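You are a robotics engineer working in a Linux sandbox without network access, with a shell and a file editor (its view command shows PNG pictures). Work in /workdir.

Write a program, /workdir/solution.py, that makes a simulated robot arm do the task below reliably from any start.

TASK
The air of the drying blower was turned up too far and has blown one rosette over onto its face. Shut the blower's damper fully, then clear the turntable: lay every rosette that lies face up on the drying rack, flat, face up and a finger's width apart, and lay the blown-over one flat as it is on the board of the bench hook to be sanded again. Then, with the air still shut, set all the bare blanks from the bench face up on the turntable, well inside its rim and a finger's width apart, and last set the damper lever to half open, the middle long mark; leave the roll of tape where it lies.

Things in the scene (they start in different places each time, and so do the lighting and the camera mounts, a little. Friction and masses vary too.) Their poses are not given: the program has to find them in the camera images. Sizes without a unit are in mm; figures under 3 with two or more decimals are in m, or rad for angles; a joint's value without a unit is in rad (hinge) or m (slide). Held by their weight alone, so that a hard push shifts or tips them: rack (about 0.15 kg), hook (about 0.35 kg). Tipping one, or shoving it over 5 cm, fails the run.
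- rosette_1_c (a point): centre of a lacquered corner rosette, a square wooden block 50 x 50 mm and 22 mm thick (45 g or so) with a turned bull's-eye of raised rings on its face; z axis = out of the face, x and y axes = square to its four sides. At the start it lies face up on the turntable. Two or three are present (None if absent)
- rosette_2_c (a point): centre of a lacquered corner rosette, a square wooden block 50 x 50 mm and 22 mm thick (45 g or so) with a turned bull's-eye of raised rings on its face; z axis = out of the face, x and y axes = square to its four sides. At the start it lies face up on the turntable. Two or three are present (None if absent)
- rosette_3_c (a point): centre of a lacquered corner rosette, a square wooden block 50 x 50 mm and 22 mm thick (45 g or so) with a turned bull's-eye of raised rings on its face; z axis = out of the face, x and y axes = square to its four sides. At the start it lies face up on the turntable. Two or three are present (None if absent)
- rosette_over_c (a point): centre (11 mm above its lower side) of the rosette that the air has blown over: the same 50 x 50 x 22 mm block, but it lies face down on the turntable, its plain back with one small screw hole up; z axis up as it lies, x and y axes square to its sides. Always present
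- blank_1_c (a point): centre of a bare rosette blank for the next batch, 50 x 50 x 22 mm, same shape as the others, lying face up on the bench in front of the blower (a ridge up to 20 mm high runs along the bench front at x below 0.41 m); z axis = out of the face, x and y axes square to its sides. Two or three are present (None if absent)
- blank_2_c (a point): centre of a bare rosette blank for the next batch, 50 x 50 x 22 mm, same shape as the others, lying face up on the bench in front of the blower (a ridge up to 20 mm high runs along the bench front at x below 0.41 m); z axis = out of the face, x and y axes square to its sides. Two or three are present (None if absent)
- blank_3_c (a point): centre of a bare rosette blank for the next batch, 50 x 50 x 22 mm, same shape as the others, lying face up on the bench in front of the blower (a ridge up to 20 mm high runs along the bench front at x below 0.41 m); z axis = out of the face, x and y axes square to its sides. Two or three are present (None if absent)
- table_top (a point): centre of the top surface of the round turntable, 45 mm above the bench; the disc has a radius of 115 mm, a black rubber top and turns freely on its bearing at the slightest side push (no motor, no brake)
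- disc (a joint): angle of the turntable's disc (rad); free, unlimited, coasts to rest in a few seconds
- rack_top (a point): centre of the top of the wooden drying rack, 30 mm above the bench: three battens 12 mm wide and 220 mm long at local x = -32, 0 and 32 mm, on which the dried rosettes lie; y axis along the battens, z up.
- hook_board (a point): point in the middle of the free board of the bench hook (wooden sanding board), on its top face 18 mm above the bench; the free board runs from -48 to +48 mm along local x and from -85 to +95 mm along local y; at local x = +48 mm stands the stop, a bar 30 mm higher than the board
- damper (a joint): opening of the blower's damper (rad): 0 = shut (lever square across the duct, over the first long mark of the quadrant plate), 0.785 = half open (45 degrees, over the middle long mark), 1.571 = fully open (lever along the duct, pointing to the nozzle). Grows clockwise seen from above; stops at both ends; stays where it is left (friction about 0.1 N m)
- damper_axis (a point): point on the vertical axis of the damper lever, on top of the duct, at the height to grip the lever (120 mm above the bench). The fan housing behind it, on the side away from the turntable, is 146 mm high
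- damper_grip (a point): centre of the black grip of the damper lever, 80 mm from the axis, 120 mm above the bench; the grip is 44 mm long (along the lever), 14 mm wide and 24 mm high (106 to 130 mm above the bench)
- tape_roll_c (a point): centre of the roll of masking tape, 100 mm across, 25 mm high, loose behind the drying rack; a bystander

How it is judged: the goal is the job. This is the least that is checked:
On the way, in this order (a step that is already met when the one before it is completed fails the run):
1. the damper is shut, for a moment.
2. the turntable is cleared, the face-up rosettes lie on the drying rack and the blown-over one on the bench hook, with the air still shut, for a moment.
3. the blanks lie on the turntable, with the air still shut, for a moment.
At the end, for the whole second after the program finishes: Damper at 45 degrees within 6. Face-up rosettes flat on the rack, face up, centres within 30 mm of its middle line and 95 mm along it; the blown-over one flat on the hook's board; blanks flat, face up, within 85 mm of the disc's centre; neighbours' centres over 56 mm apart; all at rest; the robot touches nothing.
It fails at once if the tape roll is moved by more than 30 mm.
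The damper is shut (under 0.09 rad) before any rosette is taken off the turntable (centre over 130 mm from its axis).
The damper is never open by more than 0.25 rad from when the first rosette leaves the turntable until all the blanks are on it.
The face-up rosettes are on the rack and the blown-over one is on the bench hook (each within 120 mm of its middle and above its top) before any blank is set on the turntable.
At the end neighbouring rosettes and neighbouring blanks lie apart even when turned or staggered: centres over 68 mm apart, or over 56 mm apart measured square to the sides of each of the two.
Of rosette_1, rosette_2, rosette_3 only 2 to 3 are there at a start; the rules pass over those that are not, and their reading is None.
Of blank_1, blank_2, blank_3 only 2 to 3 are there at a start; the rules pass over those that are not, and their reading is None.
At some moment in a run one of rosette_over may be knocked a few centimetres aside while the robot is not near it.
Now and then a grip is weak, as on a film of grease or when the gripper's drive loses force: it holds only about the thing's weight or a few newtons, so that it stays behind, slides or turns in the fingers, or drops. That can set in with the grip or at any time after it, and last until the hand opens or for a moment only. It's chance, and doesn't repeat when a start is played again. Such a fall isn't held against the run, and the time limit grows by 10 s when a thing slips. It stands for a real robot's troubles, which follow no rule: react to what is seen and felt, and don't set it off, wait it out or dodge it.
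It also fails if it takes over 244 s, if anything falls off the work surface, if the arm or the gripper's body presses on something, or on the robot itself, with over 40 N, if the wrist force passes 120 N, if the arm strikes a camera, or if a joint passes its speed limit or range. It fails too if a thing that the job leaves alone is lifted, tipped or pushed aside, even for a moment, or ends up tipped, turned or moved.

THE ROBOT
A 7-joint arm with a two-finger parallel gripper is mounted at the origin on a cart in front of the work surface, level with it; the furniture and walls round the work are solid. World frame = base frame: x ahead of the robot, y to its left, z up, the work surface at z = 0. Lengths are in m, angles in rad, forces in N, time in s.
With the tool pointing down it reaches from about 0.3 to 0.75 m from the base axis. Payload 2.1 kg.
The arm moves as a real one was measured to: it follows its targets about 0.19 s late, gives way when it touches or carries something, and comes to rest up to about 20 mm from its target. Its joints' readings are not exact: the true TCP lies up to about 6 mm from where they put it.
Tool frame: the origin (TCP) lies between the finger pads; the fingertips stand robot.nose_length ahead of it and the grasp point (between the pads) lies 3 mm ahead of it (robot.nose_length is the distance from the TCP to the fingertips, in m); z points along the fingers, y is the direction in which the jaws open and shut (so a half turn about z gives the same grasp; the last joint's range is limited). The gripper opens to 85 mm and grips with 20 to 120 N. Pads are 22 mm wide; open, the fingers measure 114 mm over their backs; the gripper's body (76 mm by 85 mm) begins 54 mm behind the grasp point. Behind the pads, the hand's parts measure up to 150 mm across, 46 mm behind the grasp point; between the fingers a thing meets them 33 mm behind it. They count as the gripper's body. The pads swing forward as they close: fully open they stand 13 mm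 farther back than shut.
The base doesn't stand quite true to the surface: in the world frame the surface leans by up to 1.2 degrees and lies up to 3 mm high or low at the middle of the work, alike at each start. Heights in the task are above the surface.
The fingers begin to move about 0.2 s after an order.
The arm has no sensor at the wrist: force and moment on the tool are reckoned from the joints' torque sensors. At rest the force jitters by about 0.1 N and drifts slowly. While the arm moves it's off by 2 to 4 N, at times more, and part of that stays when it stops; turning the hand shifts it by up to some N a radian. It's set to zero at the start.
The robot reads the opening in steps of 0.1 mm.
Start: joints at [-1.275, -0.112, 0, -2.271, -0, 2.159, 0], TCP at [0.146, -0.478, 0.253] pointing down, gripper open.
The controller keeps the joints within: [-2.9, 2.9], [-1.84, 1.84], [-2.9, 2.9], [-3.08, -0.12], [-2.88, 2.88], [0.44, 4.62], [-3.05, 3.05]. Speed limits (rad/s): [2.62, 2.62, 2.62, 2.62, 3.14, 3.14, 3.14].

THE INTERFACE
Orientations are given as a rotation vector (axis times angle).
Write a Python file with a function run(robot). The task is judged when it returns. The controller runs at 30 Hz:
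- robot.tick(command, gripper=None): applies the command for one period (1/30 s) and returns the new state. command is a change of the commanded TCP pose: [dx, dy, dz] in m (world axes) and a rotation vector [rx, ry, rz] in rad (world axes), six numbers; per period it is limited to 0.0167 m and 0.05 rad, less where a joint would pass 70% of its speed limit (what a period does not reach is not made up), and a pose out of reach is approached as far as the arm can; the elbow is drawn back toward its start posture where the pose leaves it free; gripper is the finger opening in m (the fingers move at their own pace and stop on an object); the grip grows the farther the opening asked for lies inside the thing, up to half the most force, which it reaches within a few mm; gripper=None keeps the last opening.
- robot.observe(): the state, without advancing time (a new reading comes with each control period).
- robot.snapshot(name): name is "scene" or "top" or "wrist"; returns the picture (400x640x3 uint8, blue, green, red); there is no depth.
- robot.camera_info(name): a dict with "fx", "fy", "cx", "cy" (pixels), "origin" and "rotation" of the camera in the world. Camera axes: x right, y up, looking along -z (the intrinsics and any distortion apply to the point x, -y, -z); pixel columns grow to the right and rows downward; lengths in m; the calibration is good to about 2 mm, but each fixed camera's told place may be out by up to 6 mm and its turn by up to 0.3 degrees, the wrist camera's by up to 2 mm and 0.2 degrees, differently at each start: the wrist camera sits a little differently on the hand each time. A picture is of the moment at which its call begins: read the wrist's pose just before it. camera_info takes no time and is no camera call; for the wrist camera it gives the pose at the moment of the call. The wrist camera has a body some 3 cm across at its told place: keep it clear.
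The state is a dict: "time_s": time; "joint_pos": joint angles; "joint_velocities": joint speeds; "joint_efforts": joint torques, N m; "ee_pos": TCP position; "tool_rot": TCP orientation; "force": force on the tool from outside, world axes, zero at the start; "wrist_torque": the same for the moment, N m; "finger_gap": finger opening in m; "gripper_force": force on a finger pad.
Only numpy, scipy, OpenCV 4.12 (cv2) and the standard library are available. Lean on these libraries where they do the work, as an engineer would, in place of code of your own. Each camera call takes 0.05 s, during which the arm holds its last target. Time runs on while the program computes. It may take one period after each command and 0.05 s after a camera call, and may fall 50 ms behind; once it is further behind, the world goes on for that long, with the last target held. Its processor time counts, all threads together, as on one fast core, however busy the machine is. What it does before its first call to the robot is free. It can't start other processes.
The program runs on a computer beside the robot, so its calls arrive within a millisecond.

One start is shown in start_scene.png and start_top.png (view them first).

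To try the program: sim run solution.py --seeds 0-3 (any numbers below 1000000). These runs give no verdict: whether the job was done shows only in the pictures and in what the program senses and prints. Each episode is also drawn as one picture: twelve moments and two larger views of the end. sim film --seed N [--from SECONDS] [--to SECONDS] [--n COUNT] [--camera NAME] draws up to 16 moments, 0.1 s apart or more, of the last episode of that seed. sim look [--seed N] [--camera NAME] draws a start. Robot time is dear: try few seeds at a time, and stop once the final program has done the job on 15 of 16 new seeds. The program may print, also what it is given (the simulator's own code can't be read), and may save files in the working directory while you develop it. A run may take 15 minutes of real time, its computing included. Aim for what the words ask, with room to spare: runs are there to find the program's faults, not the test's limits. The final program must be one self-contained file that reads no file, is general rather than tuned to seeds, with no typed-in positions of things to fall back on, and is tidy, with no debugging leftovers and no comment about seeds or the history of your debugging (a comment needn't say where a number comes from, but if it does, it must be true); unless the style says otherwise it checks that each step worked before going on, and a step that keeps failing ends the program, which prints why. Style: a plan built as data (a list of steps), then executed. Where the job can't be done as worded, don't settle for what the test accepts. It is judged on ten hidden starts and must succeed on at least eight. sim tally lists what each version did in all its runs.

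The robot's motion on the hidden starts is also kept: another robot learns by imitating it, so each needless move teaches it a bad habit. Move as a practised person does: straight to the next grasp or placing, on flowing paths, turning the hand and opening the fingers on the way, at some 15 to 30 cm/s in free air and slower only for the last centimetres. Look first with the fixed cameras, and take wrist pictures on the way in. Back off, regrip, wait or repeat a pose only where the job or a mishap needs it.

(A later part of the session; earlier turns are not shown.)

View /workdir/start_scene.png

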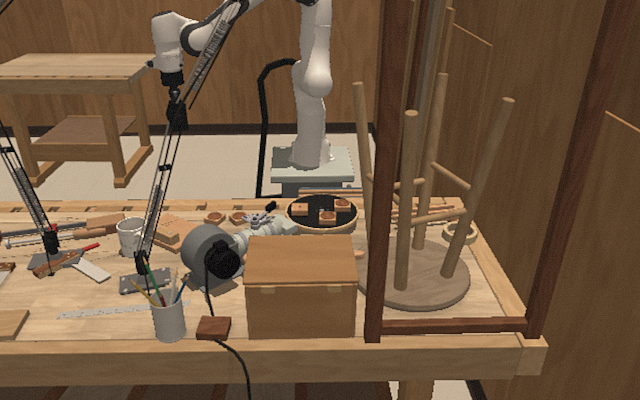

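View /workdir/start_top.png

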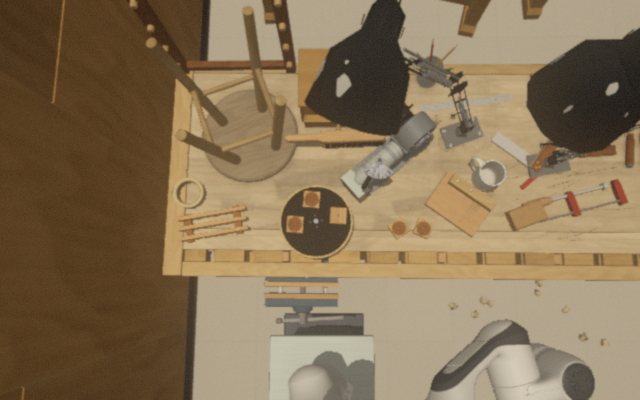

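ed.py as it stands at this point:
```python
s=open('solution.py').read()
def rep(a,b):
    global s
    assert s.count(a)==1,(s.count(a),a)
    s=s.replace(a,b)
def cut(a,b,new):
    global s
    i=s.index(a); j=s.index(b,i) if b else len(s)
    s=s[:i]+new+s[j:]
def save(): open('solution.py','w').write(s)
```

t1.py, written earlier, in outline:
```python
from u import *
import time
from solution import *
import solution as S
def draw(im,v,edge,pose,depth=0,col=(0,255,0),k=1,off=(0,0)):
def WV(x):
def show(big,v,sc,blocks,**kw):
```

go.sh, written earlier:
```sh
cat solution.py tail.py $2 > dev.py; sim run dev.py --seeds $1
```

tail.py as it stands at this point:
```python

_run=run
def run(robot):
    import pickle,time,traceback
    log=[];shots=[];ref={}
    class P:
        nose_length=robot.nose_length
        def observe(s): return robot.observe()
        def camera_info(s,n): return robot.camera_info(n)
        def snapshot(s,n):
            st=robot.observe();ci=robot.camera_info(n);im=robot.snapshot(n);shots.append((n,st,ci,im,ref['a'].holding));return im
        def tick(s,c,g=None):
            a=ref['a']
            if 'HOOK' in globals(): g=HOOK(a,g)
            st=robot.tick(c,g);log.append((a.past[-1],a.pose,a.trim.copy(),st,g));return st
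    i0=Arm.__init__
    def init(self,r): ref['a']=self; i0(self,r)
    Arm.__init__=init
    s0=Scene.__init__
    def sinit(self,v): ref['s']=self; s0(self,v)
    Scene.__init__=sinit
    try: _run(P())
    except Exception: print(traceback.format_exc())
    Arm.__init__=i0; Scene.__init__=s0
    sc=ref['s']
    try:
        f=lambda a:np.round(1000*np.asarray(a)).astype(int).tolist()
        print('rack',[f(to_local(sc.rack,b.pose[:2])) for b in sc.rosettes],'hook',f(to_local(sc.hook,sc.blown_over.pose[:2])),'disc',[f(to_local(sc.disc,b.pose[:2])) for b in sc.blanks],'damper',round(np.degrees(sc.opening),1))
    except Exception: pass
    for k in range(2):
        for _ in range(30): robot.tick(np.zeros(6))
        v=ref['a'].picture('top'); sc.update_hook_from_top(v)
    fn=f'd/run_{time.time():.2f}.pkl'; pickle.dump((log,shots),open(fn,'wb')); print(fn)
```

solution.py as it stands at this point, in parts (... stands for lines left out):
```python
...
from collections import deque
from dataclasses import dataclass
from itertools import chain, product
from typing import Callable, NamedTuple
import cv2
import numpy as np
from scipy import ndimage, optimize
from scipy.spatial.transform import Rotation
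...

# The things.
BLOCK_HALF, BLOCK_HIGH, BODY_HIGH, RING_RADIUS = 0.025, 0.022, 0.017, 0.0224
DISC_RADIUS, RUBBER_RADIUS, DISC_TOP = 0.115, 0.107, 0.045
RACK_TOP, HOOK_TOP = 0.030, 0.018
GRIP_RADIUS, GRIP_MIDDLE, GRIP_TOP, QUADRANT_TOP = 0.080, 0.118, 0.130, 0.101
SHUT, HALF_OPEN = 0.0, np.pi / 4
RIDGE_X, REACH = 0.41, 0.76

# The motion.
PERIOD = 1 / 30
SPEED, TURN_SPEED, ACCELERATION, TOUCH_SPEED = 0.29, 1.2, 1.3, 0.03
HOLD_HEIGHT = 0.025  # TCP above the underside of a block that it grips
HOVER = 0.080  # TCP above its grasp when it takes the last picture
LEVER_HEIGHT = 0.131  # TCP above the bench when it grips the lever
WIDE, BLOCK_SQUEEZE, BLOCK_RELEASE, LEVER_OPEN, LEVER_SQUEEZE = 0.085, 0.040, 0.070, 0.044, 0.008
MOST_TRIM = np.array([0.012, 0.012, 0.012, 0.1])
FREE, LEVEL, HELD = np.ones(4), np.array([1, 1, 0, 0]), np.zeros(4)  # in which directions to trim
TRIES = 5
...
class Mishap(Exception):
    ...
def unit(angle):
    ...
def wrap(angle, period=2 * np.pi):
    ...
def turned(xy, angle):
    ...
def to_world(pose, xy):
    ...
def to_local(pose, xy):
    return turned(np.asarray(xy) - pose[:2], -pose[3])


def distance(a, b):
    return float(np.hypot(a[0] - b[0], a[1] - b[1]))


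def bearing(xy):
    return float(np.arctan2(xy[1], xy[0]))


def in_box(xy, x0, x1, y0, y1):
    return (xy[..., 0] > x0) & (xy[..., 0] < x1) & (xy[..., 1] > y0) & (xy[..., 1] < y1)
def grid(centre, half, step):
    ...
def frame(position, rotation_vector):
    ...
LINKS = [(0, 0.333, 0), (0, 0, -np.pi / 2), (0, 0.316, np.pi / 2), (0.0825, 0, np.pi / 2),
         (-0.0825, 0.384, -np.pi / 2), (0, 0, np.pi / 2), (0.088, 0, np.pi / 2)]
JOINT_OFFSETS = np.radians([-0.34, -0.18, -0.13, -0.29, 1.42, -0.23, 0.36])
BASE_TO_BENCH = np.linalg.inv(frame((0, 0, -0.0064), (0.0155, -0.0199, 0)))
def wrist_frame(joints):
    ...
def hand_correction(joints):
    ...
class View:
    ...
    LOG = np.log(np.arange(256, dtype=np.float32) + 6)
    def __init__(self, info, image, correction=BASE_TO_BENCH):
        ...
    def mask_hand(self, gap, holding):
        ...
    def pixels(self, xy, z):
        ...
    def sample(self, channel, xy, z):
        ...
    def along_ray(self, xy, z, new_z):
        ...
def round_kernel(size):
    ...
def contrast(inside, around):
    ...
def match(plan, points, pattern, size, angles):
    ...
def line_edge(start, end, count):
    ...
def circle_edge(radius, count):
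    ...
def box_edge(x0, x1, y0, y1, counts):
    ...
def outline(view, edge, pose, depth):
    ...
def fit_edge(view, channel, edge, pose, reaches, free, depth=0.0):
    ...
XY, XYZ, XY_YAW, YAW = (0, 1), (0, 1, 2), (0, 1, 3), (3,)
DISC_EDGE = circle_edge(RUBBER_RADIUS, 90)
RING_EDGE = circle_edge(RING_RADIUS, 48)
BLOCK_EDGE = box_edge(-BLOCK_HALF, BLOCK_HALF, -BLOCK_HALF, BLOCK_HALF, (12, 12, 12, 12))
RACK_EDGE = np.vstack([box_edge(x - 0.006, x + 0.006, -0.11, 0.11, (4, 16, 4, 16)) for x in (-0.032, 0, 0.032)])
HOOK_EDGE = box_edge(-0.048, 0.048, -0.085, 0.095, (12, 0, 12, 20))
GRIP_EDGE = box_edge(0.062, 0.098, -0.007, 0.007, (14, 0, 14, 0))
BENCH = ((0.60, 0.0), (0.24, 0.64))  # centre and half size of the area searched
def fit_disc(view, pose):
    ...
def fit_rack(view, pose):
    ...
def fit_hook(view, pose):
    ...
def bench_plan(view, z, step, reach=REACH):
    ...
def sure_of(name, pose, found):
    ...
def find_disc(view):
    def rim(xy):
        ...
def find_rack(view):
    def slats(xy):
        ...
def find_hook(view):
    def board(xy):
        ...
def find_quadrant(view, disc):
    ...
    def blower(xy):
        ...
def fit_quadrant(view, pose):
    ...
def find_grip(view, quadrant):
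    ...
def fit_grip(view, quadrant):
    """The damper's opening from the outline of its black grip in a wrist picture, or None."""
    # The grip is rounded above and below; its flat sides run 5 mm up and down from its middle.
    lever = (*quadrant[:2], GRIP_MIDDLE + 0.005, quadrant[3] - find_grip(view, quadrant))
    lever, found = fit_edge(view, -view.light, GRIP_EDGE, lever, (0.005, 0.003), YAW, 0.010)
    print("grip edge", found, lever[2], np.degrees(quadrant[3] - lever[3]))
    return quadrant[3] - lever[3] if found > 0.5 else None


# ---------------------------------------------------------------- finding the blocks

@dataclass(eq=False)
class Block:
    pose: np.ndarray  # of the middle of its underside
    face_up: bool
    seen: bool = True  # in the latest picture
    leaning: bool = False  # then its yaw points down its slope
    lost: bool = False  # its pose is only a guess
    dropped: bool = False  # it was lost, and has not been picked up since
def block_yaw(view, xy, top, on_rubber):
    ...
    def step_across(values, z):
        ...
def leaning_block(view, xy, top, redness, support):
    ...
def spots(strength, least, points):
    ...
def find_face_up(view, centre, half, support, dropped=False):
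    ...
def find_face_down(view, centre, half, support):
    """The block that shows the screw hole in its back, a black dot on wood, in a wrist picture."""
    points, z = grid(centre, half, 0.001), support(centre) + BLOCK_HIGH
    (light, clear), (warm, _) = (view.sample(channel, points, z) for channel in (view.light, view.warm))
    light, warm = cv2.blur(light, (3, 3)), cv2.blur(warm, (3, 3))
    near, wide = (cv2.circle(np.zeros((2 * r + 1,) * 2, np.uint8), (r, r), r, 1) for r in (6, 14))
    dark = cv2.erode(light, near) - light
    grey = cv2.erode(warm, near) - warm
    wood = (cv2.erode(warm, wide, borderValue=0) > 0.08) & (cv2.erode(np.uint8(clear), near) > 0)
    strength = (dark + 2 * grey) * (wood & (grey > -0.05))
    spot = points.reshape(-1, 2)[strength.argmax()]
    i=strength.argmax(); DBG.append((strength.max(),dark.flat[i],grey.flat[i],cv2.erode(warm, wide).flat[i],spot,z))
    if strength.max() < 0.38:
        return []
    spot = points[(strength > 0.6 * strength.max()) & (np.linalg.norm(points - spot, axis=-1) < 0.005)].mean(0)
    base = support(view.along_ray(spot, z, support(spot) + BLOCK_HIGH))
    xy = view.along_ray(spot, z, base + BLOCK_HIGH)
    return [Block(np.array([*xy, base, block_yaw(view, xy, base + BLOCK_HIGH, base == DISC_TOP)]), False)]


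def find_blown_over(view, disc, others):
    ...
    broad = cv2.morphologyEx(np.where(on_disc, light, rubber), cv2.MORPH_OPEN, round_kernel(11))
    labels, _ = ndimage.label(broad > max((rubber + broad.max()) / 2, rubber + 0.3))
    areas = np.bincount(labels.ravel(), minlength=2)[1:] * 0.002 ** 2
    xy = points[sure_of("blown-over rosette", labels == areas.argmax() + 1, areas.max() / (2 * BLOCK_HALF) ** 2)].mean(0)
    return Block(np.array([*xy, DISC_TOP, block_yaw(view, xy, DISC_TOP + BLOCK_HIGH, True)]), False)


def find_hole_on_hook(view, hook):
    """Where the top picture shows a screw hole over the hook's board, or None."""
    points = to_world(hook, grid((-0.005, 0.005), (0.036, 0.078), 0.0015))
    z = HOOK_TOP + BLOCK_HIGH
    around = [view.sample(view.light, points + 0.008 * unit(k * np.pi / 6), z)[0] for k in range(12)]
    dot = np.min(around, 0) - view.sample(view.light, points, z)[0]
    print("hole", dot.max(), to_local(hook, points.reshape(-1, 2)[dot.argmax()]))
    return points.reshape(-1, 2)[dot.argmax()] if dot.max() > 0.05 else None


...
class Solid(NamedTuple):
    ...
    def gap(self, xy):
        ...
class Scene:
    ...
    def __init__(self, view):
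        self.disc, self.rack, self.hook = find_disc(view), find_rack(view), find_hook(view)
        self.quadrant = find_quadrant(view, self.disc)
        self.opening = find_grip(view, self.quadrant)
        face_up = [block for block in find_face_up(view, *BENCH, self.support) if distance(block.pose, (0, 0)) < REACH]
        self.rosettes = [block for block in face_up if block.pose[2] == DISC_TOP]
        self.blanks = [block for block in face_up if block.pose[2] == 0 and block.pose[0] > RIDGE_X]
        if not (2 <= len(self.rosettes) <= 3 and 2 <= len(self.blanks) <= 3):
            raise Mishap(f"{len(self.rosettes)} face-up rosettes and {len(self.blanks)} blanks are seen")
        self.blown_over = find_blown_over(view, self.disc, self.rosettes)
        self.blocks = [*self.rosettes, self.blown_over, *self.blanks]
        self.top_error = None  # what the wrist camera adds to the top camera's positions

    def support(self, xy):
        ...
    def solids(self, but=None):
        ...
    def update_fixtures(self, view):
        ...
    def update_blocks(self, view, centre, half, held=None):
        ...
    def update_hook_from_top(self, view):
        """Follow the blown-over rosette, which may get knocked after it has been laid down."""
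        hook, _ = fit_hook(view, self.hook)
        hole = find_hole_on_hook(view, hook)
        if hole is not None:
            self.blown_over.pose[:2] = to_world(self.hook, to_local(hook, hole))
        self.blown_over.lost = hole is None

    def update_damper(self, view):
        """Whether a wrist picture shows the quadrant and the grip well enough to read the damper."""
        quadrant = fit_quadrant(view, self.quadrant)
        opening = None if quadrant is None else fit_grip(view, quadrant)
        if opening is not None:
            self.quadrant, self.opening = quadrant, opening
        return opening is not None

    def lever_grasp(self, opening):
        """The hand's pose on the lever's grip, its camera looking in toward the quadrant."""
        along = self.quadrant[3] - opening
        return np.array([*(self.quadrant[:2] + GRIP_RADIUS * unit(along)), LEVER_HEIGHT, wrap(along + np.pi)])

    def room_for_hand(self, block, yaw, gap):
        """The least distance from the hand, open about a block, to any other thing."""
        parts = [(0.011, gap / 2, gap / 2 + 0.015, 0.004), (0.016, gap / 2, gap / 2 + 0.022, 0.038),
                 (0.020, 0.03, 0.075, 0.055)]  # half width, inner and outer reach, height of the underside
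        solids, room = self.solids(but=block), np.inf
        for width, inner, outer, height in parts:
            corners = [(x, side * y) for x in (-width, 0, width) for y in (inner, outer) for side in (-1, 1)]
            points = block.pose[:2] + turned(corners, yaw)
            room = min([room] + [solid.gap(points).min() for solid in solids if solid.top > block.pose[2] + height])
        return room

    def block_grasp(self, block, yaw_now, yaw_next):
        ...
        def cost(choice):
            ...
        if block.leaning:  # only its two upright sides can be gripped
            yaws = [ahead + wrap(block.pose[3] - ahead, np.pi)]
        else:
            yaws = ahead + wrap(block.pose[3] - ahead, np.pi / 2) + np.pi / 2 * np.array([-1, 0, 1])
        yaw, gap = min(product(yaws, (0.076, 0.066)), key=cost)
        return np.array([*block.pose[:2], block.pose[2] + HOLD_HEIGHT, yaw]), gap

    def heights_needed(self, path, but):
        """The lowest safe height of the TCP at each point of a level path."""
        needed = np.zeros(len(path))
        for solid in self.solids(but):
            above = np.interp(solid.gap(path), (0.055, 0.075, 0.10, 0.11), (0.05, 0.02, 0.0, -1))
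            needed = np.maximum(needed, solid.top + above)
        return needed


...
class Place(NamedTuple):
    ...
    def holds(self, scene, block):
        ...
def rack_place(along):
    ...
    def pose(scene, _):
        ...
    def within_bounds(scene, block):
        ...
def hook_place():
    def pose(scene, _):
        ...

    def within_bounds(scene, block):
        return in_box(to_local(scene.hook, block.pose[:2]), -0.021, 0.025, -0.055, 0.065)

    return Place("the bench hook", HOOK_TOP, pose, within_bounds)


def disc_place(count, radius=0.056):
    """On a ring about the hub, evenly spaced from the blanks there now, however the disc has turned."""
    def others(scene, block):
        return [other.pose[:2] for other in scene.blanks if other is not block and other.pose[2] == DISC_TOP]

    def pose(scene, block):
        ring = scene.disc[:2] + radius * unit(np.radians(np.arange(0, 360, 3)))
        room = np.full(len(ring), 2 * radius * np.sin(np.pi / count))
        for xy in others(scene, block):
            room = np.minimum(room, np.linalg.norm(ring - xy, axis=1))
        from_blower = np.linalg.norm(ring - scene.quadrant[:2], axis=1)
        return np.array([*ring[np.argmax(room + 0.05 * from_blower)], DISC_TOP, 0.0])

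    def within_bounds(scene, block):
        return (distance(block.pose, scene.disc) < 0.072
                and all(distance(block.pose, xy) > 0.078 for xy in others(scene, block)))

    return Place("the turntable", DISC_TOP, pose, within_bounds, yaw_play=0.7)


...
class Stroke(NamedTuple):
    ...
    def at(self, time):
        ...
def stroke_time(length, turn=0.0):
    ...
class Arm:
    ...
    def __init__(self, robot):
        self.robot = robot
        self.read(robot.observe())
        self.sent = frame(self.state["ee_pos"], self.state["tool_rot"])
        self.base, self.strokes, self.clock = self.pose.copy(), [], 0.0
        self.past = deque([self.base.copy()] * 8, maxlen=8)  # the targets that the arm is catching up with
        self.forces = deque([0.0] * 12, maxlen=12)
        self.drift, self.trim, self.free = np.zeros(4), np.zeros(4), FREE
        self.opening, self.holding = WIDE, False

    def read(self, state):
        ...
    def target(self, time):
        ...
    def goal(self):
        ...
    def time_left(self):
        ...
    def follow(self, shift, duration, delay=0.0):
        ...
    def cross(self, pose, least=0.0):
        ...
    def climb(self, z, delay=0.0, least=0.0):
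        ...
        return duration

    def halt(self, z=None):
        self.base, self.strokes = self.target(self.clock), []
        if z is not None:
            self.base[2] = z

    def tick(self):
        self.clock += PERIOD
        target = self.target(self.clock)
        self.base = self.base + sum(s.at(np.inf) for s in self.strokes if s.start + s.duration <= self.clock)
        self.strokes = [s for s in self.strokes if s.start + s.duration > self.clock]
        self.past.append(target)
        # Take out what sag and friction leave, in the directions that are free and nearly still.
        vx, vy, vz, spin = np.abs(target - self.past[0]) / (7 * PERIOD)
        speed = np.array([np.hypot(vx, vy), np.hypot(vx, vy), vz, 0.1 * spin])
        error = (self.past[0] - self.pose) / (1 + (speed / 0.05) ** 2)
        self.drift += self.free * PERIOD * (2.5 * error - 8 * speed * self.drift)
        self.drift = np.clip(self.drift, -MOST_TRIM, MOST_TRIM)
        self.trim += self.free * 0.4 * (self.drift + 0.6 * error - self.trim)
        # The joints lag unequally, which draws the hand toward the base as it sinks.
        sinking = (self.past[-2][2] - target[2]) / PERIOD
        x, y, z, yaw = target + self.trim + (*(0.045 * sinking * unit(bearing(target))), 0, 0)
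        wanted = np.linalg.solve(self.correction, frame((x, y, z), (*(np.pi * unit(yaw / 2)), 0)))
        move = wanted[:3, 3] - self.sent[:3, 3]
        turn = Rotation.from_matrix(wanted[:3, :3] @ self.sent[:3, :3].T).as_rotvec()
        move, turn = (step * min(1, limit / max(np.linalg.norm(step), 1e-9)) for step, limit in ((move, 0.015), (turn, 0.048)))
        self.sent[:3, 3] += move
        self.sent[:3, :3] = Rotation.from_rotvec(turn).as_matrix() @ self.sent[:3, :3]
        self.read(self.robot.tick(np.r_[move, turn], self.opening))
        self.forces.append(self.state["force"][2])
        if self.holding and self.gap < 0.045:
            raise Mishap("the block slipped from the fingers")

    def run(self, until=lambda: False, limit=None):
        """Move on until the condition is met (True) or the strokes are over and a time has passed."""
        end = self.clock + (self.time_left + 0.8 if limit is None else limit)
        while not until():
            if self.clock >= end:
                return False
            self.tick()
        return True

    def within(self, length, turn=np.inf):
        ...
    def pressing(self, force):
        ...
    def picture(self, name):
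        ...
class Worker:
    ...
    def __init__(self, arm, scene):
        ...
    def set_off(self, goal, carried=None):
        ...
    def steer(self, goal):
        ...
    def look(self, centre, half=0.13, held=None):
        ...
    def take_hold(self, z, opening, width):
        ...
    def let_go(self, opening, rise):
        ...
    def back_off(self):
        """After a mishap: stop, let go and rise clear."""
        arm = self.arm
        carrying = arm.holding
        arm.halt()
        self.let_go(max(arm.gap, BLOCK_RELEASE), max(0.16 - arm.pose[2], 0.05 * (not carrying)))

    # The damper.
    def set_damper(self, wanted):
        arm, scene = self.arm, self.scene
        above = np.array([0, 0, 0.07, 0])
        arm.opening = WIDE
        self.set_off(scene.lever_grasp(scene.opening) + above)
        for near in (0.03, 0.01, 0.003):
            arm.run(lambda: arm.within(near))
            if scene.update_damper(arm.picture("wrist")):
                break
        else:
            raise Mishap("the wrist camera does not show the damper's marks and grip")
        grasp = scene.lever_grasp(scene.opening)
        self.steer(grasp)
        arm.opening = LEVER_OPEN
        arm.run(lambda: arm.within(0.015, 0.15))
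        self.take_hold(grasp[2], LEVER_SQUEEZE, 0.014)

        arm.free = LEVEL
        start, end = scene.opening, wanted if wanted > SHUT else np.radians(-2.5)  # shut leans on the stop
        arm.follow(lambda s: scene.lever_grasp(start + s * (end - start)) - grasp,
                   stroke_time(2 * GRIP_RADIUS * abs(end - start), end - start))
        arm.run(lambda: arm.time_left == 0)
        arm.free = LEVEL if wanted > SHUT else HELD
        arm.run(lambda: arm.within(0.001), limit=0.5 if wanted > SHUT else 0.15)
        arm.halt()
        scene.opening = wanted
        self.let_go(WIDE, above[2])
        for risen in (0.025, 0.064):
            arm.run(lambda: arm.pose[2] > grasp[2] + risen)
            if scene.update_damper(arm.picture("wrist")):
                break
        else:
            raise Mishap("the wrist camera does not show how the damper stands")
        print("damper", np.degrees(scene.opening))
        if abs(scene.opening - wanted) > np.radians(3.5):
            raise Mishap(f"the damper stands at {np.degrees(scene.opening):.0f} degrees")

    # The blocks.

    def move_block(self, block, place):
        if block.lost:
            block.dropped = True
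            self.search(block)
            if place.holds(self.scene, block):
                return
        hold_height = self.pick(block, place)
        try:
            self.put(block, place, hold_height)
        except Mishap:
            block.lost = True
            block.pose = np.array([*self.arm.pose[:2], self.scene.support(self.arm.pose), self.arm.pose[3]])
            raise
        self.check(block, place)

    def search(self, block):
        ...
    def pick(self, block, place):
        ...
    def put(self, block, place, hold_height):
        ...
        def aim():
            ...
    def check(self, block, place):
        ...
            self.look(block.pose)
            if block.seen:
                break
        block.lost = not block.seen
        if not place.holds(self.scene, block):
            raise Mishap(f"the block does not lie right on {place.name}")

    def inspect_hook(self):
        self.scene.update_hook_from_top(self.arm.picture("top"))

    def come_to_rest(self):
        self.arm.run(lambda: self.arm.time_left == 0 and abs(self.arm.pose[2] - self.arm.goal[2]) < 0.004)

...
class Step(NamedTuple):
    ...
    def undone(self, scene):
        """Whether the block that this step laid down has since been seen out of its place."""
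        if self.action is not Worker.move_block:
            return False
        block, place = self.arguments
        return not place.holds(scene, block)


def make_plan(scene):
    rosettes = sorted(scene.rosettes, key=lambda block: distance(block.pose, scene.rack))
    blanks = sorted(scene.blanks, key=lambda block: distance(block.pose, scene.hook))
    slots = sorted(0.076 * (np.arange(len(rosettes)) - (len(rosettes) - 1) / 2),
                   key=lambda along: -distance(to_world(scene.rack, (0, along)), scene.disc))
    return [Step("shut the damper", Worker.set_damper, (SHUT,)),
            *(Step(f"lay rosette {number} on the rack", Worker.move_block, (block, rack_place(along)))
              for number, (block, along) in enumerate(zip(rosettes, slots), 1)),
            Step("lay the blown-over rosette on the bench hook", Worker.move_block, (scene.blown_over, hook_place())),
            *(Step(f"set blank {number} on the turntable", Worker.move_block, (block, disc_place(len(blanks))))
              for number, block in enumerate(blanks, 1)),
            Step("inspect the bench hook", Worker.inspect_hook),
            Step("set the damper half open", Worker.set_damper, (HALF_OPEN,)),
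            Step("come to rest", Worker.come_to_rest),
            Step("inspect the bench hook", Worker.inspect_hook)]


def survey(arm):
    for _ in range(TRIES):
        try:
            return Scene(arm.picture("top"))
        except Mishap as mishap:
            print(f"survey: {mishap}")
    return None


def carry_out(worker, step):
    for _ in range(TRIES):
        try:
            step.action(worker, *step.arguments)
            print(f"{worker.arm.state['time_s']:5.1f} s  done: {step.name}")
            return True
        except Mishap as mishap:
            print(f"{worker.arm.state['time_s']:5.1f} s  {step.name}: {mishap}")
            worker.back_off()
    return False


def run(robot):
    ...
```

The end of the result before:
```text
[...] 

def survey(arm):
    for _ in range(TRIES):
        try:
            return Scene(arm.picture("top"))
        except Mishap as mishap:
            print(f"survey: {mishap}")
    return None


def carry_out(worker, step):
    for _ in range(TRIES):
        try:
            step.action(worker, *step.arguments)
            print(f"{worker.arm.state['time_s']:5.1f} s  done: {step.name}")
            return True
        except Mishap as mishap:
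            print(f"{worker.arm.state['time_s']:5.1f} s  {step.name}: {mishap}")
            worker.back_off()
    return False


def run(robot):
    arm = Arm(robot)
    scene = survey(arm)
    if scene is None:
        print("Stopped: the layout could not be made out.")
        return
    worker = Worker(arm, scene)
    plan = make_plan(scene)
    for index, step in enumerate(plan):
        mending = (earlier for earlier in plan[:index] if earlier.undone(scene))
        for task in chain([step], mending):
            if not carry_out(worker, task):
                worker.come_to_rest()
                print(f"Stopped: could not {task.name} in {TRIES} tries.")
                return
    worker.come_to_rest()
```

```bash
cd /workdir; python3 - <<'E'
from ed import *
import ed
rep("(wood & (grey > -0.05))","(wood & (dark > 0.12) & (grey > -0.05))")
cut("    i=strength.argmax(); DBG","    if strength.max() <","")
rep("DBG=[]\n","")
rep("HOLD_HEIGHT = 0.025","HOLD_HEIGHT = 0.026")
cut("def find_hole_on_hook","# ------",'''def find_hole_on_hook(view, empty_view, hook):
    """Where over the hook's board the top picture shows a dark dot that the empty hook did not, or None."""
    points = to_world(hook, grid((-0.005, 0.005), (0.036, 0.078), 0.0015))

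    def light(offset):
        now, before = (each.sample(each.light, points + offset, HOOK_TOP + BLOCK_HIGH)[0] for each in (view, empty_view))
        return np.array([now, now - before])

    dot = np.min(np.min([light(0.008 * unit(k * np.pi / 6)) for k in range(12)], 0) - light(0), 0)
    print("hole", dot.max(), to_local(hook, points.reshape(-1, 2)[dot.argmax()]))
    return points.reshape(-1, 2)[dot.argmax()] if dot.max() > 0.04 else None


''')
rep("        self.quadrant = find_quadrant(view, self.disc)\n","        self.first_view, self.first_hook = view, self.hook.copy()\n        self.quadrant = find_quadrant(view, self.disc)\n")
cut("        hook, _ = fit_hook(view, self.hook)","    def update_damper",'''        hook, found = fit_hook(view, self.first_hook)
        if found < 0.4:  # the arm hides it
            return
        hole = find_hole_on_hook(view, self.first_view, hook)
        if hole is not None:
            self.blown_over.pose[:2] = to_world(self.hook, to_local(hook, hole))
        self.blown_over.lost = hole is None

''')
rep("    dropped: bool = False  # it was lost, and has not been picked up since","    dropped: bool = False  # it may have fallen anywhere near, and any way up")
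cut("    def room_for_hand","    def heights_needed",'''    def room_for_hand(self, solids, grasp, gap):
        """The least distance from the hand, open by `gap` at a grasp, to any of the solids."""
        parts = [(0.011, gap / 2, gap / 2 + 0.015, -0.022), (0.016, gap / 2, gap / 2 + 0.022, 0.012),
                 (0.020, 0.03, 0.075, 0.030)]  # half width, inner and outer reach, underside above the TCP
        room = [np.inf]
        for width, inner, outer, height in parts:
            corners = [(x, side * y) for x in (-width, 0, width) for y in (inner, outer) for side in (-1, 1)]
            points = to_world(grasp, corners)
            room += [solid.gap(points).min() for solid in solids if solid.top > grasp[2] + height]
        return min(room)

    def block_grasp(self, block, yaw_now, yaw_next):
        """The hand's pose and opening for a block: room for the fingers first, then the least turning."""
        solids = [solid for solid in self.solids(but=block) if solid.gap(block.pose[:2]) < 0.09]
        ahead = bearing(block.pose)
        if block.leaning:  # only its two upright sides can be gripped
            yaws = [ahead + wrap(block.pose[3] - ahead, np.pi)]
        else:
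            yaws = ahead + wrap(block.pose[3] - ahead, np.pi / 2) + np.pi / 2 * np.array([-1, 0, 1])
        choices = []
        for yaw, gap, off_centre in product(yaws, (0.076, 0.066), (0, -0.009, 0.009)):
            grasp = np.array([*(block.pose[:2] + off_centre * unit(yaw)), block.pose[2] + HOLD_HEIGHT, yaw])
            room = min(self.room_for_hand(solids, grasp, gap), 0.008)
            turning = abs(yaw - yaw_now) + 0.7 * abs(yaw_next - yaw)
            choices.append((turning - 250 * room - 60 * gap + 140 * abs(off_centre), grasp, gap))
        return min(choices, key=lambda choice: choice[0])[1:]

''')
rep('''def disc_place(''','''def former_place(start):
    return Place("the bench", start[2], lambda *_: start.copy(), lambda *_: True)


def disc_place(''')
rep('''        self.read(robot.observe())
        self.sent = frame(self.state["ee_pos"], self.state["tool_rot"])
        self.base, self.strokes, self.clock = self.pose.copy(), [], 0.0
        self.past = deque([self.base.copy()] * 8, maxlen=8)  # the targets that the arm is catching up with
        self.forces = deque([0.0] * 12, maxlen=12)
        self.drift, self.trim, self.free = np.zeros(4), np.zeros(4), FREE
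        self.opening, self.holding = WIDE, False
''','''        self.clock, self.free, self.opening, self.holding = 0.0, FREE, WIDE, False
        self.forces = deque([0.0] * 20, maxlen=20)
        self.start_from(robot.observe())

    def start_from(self, state):
        """Take the pose at which the arm rests as its target."""
        self.read(state)
        self.sent = frame(state["ee_pos"], state["tool_rot"])
        self.base, self.strokes = self.pose.copy(), []
        self.past = deque([self.pose] * 8, maxlen=8)  # the targets that the arm is catching up with
        self.drift, self.trim = np.zeros(4), np.zeros(4)
''')
cut("    def tick(self):","    def run(self",'''    def trimmed(self, target):
        """The target, plus what takes out sag and friction in the directions that are free and nearly still."""
        vx, vy, vz, spin = np.abs(target - self.past[0]) / (7 * PERIOD)
        speed = np.array([np.hypot(vx, vy), np.hypot(vx, vy), vz, 0.1 * spin])
        error = (self.past[0] - self.pose) / (1 + (speed / 0.05) ** 2)
        self.drift += self.free * PERIOD * (2.5 * error - 8 * speed * self.drift)
        self.drift = np.clip(self.drift, -MOST_TRIM, MOST_TRIM)
        self.trim += self.free * 0.4 * (self.drift + 0.6 * error - self.trim)
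        # The joints lag unequally, which draws the hand toward the base as it sinks.
        sinking = np.clip((self.past[-2][2] - target[2]) / PERIOD, -0.2, 0.2)
        return target + self.trim + (*(0.045 * sinking * unit(bearing(target))), 0, 0)

    def send(self, pose):
        hand = frame(pose[:3], (*(np.pi * unit(pose[3] / 2)), 0))
        wanted = np.linalg.solve(self.correction, hand)
        move = clip_length(wanted[:3, 3] - self.sent[:3, 3], 0.015)
        turn = clip_length(Rotation.from_matrix(wanted[:3, :3] @ self.sent[:3, :3].T).as_rotvec(), 0.048)
        self.sent[:3, 3] += move
        self.sent[:3, :3] = Rotation.from_rotvec(turn).as_matrix() @ self.sent[:3, :3]
        self.read(self.robot.tick(np.r_[move, turn], self.opening))
        self.forces.append(self.state["force"][2])

    def regain_path(self):
        """The controller drops what it cannot reach in time: stop, and go on from where the hand is."""
        goal = self.goal
        for _ in range(15):
            state = self.robot.tick(np.zeros(6))
        self.start_from(state)
        self.climb(goal[2], least=self.cross(goal))

    def tick(self):
        self.clock += PERIOD
        self.past.append(self.target(self.clock))
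        self.base = self.base + sum(s.at(np.inf) for s in self.strokes if s.start + s.duration <= self.clock)
        self.strokes = [s for s in self.strokes if s.start + s.duration > self.clock]
        self.send(self.trimmed(self.past[-1]))
        if np.linalg.norm((np.array(self.past) - self.pose) * (1, 1, 1, 0.1), axis=1).min() > 0.04:
            print("REGAIN")
            self.regain_path()
        if self.holding and self.gap < 0.045:
            raise Mishap("the block slipped from the fingers")

''')
rep("def bearing(xy):","def clip_length(vector, limit):\n    return vector * min(1.0, limit / max(np.linalg.norm(vector), 1e-9))\n\n\ndef bearing(xy):")
rep('''        carrying = arm.holding
        arm.halt()
        self.let_go(max(arm.gap, BLOCK_RELEASE), max(0.16 - arm.pose[2], 0.05 * (not carrying)))
''','''        arm.halt()
        clear = self.scene.heights_needed(arm.pose[None, :2], None)[0] + 0.02
        self.let_go(max(arm.gap, BLOCK_RELEASE), max(clear - arm.pose[2], 0.01))
''')
cut("    def move_block","    def inspect_hook",'''    def move_block(self, block, place, proviso=None):
        """Lay a block in its place. If a proviso fails on the way there, it goes back where it lay."""
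        if block.dropped:
            self.search(block)
        if not self.reach_for(block, place):
            return
        start = block.pose
        in_hand = self.pick(block)
        try:
            self.carry(block, place, in_hand)
            if proviso is not None and not proviso(self):
                place = former_place(start)
                self.carry(block, place, in_hand)
            else:
                proviso = None
            self.lay(block, place, in_hand)
        except Mishap:
            block.lost = block.dropped = True
            block.pose = np.array([*self.arm.pose[:2], self.scene.support(self.arm.pose), self.arm.pose[3]])
            raise
        self.check(block, place)
        if proviso is not None:
            raise Mishap("an earlier step has come undone")

    def search(self, block):
        """Look for a dropped block from above where it should be, then from higher up and farther on."""
        arm, scene = self.arm, self.scene
        for height, ahead in ((0.16, 0.0), (0.22, 0.09), (0.22, -0.05)):
            x, y = clip_length(block.pose[:2] + ahead * unit(arm.goal[3]), EASY_REACH)
            y = np.clip(y, *sorted((scene.hook[1], scene.rack[1] + 0.06)))
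            self.set_off(np.array([min(x, scene.disc[0] + 0.08), y, height, arm.goal[3]]))
            arm.opening = WIDE
            arm.run(lambda: arm.time_left == 0 and arm.within(0.008))
            self.look(block.pose, height)
            if block.seen:
                return
        raise Mishap("the block is nowhere to be seen lying the right way up")

    def reach_for(self, block, place):
        """Move over a block, steering by pictures until it lies still; False if it is in its place."""
        arm, scene = self.arm, self.scene
        if place.holds(scene, block):
            return False
        grasp, gap = scene.block_grasp(block, arm.goal[3], place.pose(scene, block)[3])
        self.set_off(grasp + (0, 0, HOVER, 0))
        arm.opening = gap
        pictures = 0
        while pictures < 16:
            near = (0.11, 0.025, 0.006)[min(pictures, 2)]
            arm.run(limit=0.15 * (pictures > 2))
            arm.run(lambda: arm.within(near, 8 * near + 0.05))
            before = block.pose
            self.look(block.pose)
            pictures += 1 if block.seen or pictures < 2 else 7
            if place.holds(scene, block):
                return False
            if block.seen:
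                grasp, arm.opening = scene.block_grasp(block, arm.goal[3], arm.goal[3])
                self.steer(grasp)
                if near < 0.05 and distance(before, block.pose) < 0.005:
                    return True
        block.lost = block.dropped = not block.seen
        raise Mishap("the block does not lie still" if block.seen else "the block is not where it was")

    def pick(self, block):
        """Grip the block below; returns where its underside's middle is from the TCP (ahead, down)."""
        arm = self.arm
        ahead = to_local(arm.goal, block.pose[:2])[0]
        arm.run(lambda: arm.within(0.015, 0.15))
        self.take_hold(block.pose[2] + HOLD_HEIGHT, BLOCK_SQUEEZE, 2 * BLOCK_HALF)
        arm.holding, block.dropped, block.leaning = True, False, False
        return ahead, arm.pose[2] - block.pose[2]

    def aim(self, block, place, in_hand):
        """The hand's pose when the block it holds touches down in its place."""
        pose, (ahead, down) = place.pose(self.scene, block), in_hand
        yaw = pose[3] + np.clip(self.arm.goal[3] - pose[3], -place.yaw_play, place.yaw_play)
        return np.array([*(pose[:2] - ahead * unit(yaw)), pose[2] + down, yaw])

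    def carry(self, block, place, in_hand):
        arm = self.arm
        self.set_off(self.aim(block, place, in_hand) + (0, 0, 0.055, 0), block)
        arm.run(lambda: arm.within(0.08))
        self.look(arm.goal, held=block)
        self.steer(self.aim(block, place, in_hand))
        arm.run(lambda: arm.within(0.025, 0.25))

    def lay(self, block, place, in_hand):
        """Sink, the last centimetre slowly, until the block is felt to touch; then let it go."""
        arm, z = self.arm, place.height + in_hand[1]
        duration = arm.climb(z + 0.009, least=max(0.6, arm.time_left + 0.35))
        arm.climb(z - 0.009, 0.7 * duration, 1.5 * 0.018 / TOUCH_SPEED)
        touched = arm.run(lambda: arm.pressing(2.8 if arm.pose[2] < z + 0.006 else 6), limit=arm.time_left + 0.2)
        print("touch", touched, np.round(1000 * (arm.pose[2] - z), 1))
        arm.halt(arm.pose[2])
        block.pose = np.array([*to_world(arm.pose, (in_hand[0], 0)), place.height, arm.pose[3]])
        self.let_go(BLOCK_RELEASE, HOVER)

    def check(self, block, place):
        arm = self.arm
        for risen in (0.012, 0.07):
            arm.run(lambda: arm.pose[2] > block.pose[2] + HOLD_HEIGHT + risen)
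            self.look(block.pose)
            if block.seen:
                break
        block.lost = block.dropped = not block.seen
        if not place.holds(self.scene, block):
            raise Mishap(f"the block does not lie right on {place.name}")

''')
rep('''        self.scene.update_hook_from_top(self.arm.picture("top"))
''','''        """Whether the blown-over rosette is still on the hook's board."""
        self.scene.update_hook_from_top(self.arm.picture("top"))
        return not self.scene.blown_over.lost
''')
rep("RIDGE_X, REACH = 0.41, 0.76","RIDGE_X, REACH, EASY_REACH = 0.41, 0.76, 0.69")
rep("block, place = self.arguments","block, place = self.arguments[:2]")
cut('    return [Step("shut the damper"','def survey','''    inspect = Step("inspect the bench hook", Worker.inspect_hook)
    plan = [Step("shut the damper", Worker.set_damper, (SHUT,))]
    for number, (block, along) in enumerate(zip(rosettes, slots), 1):
        plan += [Step(f"lay rosette {number} on the rack", Worker.move_block, (block, rack_place(along)))]
    plan += [Step("lay the blown-over rosette on the bench hook", Worker.move_block, (scene.blown_over, hook_place()))]
    for number, block in enumerate(blanks, 1):
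        proviso = Worker.inspect_hook if number == 1 else None
        plan += [Step(f"set blank {number} on the turntable", Worker.move_block, (block, disc_place(len(blanks)), proviso)),
                 inspect]
    return plan + [Step("set the damper half open", Worker.set_damper, (HALF_OPEN,)),
                   Step("come to rest", Worker.come_to_rest), inspect]


''')
cut("def carry_out",None,'''def execute(worker, plan):
    """Do the steps in order, first redoing any that has come undone; returns one that keeps failing."""
    done, tries = 0, [0] * len(plan)
    while True:
        index = next((k for k in range(done) if plan[k].undone(worker.scene)), done)
        if index == len(plan):
            return None
        step = plan[index]
        if tries[index] == TRIES:
            return step
        tries[index] += 1
        try:
            step.action(worker, *step.arguments)
            done, outcome = max(done, index + 1), "done"
        except Mishap as mishap:
            outcome = mishap
            worker.back_off()
        print(f"{worker.arm.state['time_s']:5.1f} s  {step.name}: {outcome}")


def run(robot):
    arm = Arm(robot)
    scene = survey(arm)
    if scene is None:
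        print("Stopped: the layout could not be made out.")
        return
    worker = Worker(arm, scene)
    failed = execute(worker, make_plan(scene))
    worker.come_to_rest()
    print("The job is done." if failed is None else f"Stopped: could not {failed.name} in {TRIES} tries.")
''')
rep("TRIES = 5","TRIES = 6")
rep("    else:\n                proviso = None\n","    else:\n                proviso = None\n")
cut("        start = block.pose\n        in_hand","        except Mishap:",'''        start = block.pose
        in_hand = self.pick(block)
        try:
            self.carry(block, place, in_hand)
            put_off = proviso is not None and not proviso(self)
            if put_off:
                place = former_place(start)
                self.carry(block, place, in_hand)
            self.lay(block, place, in_hand)
''')
rep('''        if proviso is not None:
            raise''','''        if put_off:
            raise''')
save()
E
cat > t11.py <<'E'
from t1 import *
for f in sorted(glob.glob('d/run*')):
    log,sh=pickle.load(open(f,'rb')); sc=Scene(View(sh[0][2],sh[0][3])); print(f)
    for x in [x for x in sh if x[0]=='top'][1:]: sc.update_hook_from_top(View(x[2],x[3]))
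E
python3 t11.py | awk '/^d/{printf "\n%s ",$1} /^hole/{printf "%.3f ",$2}'
python3 - <<'E'
s=open('/workdir/tail.py').read()
a=s.index("    for k in range(2):"); b=s.index("    fn=")
s=s[:a]+"    P().snapshot('top')\n"+s[b:]
s=s.replace("    try: _run(P())\n    except Exception: print(traceback.format_exc())","    try: _run(P())\n    except BaseException: print(traceback.format_exc()); pickle.dump((log,shots),open(f'd/run_{time.time():.2f}.pkl','wb')); raise")
open('/workdir/tail.py','w').write(s)
E
sh go.sh 104,106,108,109 > log2.txt; grep -v "quadrant\|grip \|touch True\|: done" log2.txt
```

```text

d/run_1799224335.31.pkl 0.006 
d/run_1799224354.56.pkl 0.109 
d/run_1799224653.74.pkl 0.004 0.005 
d/run_1799224698.50.pkl 0.093 0.087 0.083 0.084 
d/run_1799224720.45.pkl 0.113 0.108 0.109 0.102 
d/run_1799224761.82.pkl 0.114 0.108 
d/run_1799225011.60.pkl 0.008 0.006 
d/run_1799225038.45.pkl 0.006 0.007 
d/run_1799225042.97.pkl 0.005 0.004 
d/run_1799225678.31.pkl 0.076 0.083 0.079 0.081 
d/run_1799225709.44.pkl 0.005 0.096 0.093 0.093 
d/run_1799225732.71.pkl 0.006 0.105 0.096 0.098 
d/run_1799225774.30.pkl 0.091 0.094 0.091 0.101 
d/run_1799225864.29.pkl 0.008 0.006 
d/run_1799225903.99.pkl 0.094 0.087 0.094 0.097 
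d/run_1799225945.94.pkl 0.004 0.071 0.080 0.073 seed 104: ran (62.43 s, 0.49 s of it while the program computed)
  peaks (forces smoothed over 0.04 s; joint_speed as a share of its limit): {'wrist_N': 9.56, 'joint_speed': 0.5}
  printed:
    damper -0.5052721828165283
    hole 0.0066957474 [-0.035  0.038]
     37.4 s  set blank 1 on the turntable: an earlier step has come undone
    hole 0.08730173 [0.001 0.005]
    hole 0.078022 [0.001 0.005]
    touch False -7.2
    hole 0.09152794 [0.001 0.005]
    damper 44.29638495818835
    hole 0.08045006 [0.001 0.005]
    The job is done.
    rack [[-15, -40], [-13, 38]] hook [1, 5] disc [[29, -47], [-32, 43]] damper 44.3
    d/run_1799226369.06.pkl
seed 106: ran (54.96 s, 0.34 s of it while the program computed)
  peaks (forces smoothed over 0.04 s; joint_speed as a share of its limit): {'wrist_N': 8.54, 'joint_speed': 0.46}
  printed:
    damper -0.24918161189480661
    hole 0.12235403 [-0.002  0.008]
    hole 0.11593866 [-0.0005  0.008 ]
    touch False -7.1
    hole 0.13750362 [ 0.007 -0.028]
    damper 44.935134380874246
    hole 0.12911701 [ 0.007 -0.028]
    The job is done.
    rack [[-14, -1], [-13, 78], [-14, -78]] hook [7, -28] disc [[35, -44], [-35, 41]] damper 44.9
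    d/run_1799226359.56.pkl
seed 108: ran (52.68 s, 0.35 s of it while the program computed)
  peaks (forces smoothed over 0.04 s; joint_speed as a share of its limit): {'wrist_N': 8.75, 'joint_speed': 0.44}
  printed:
    damper -0.18412588313934058
    hole 0.13334513 [0.0205 0.0035]
    hole 0.119833946 [0.0205 0.0035]
    hole 0.122038364 [0.0205 0.0035]
    damper 44.64704537536595
    hole 0.11403036 [0.0205 0.0035]
    The job is done.
    rack [[-14, -3], [-12, 78], [-14, -79]] hook [21, 4] disc [[-35, 45], [20, -51]] damper 44.6
    d/run_1799226344.40.pkl
seed 109: ran (47.05 s, 0.25 s of it while the program computed)
  peaks (forces smoothed over 0.04 s; joint_speed as a share of its limit): {'wrist_N': 10.56, 'joint_speed': 0.42}
  printed:
    damper -0.2967054161733723
    hole 0.10959625 [-0.0035  0.0095]
    hole 0.12104797 [-0.0035  0.011 ]
    hole 0.112006664 [-0.0035  0.0095]
    damper 45.13246993310338
    hole 0.11012554 [-0.0035  0.011 ]
    The job is done.
    rack [[-15, 37], [-18, -38]] hook [-4, 11] disc [[11, -52], [-36, 47]] damper 45.1
    d/run_1799226331.20.pkl
seed 104 drawn, picture: /workdir/pics/film_25_104.png
seed 106 drawn, picture: /workdir/pics/film_25_106.png
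seed 108 drawn, picture: /workdir/pics/film_25_108.png
seed 109 drawn, picture: /workdir/pics/film_25_109.png
4 run
```

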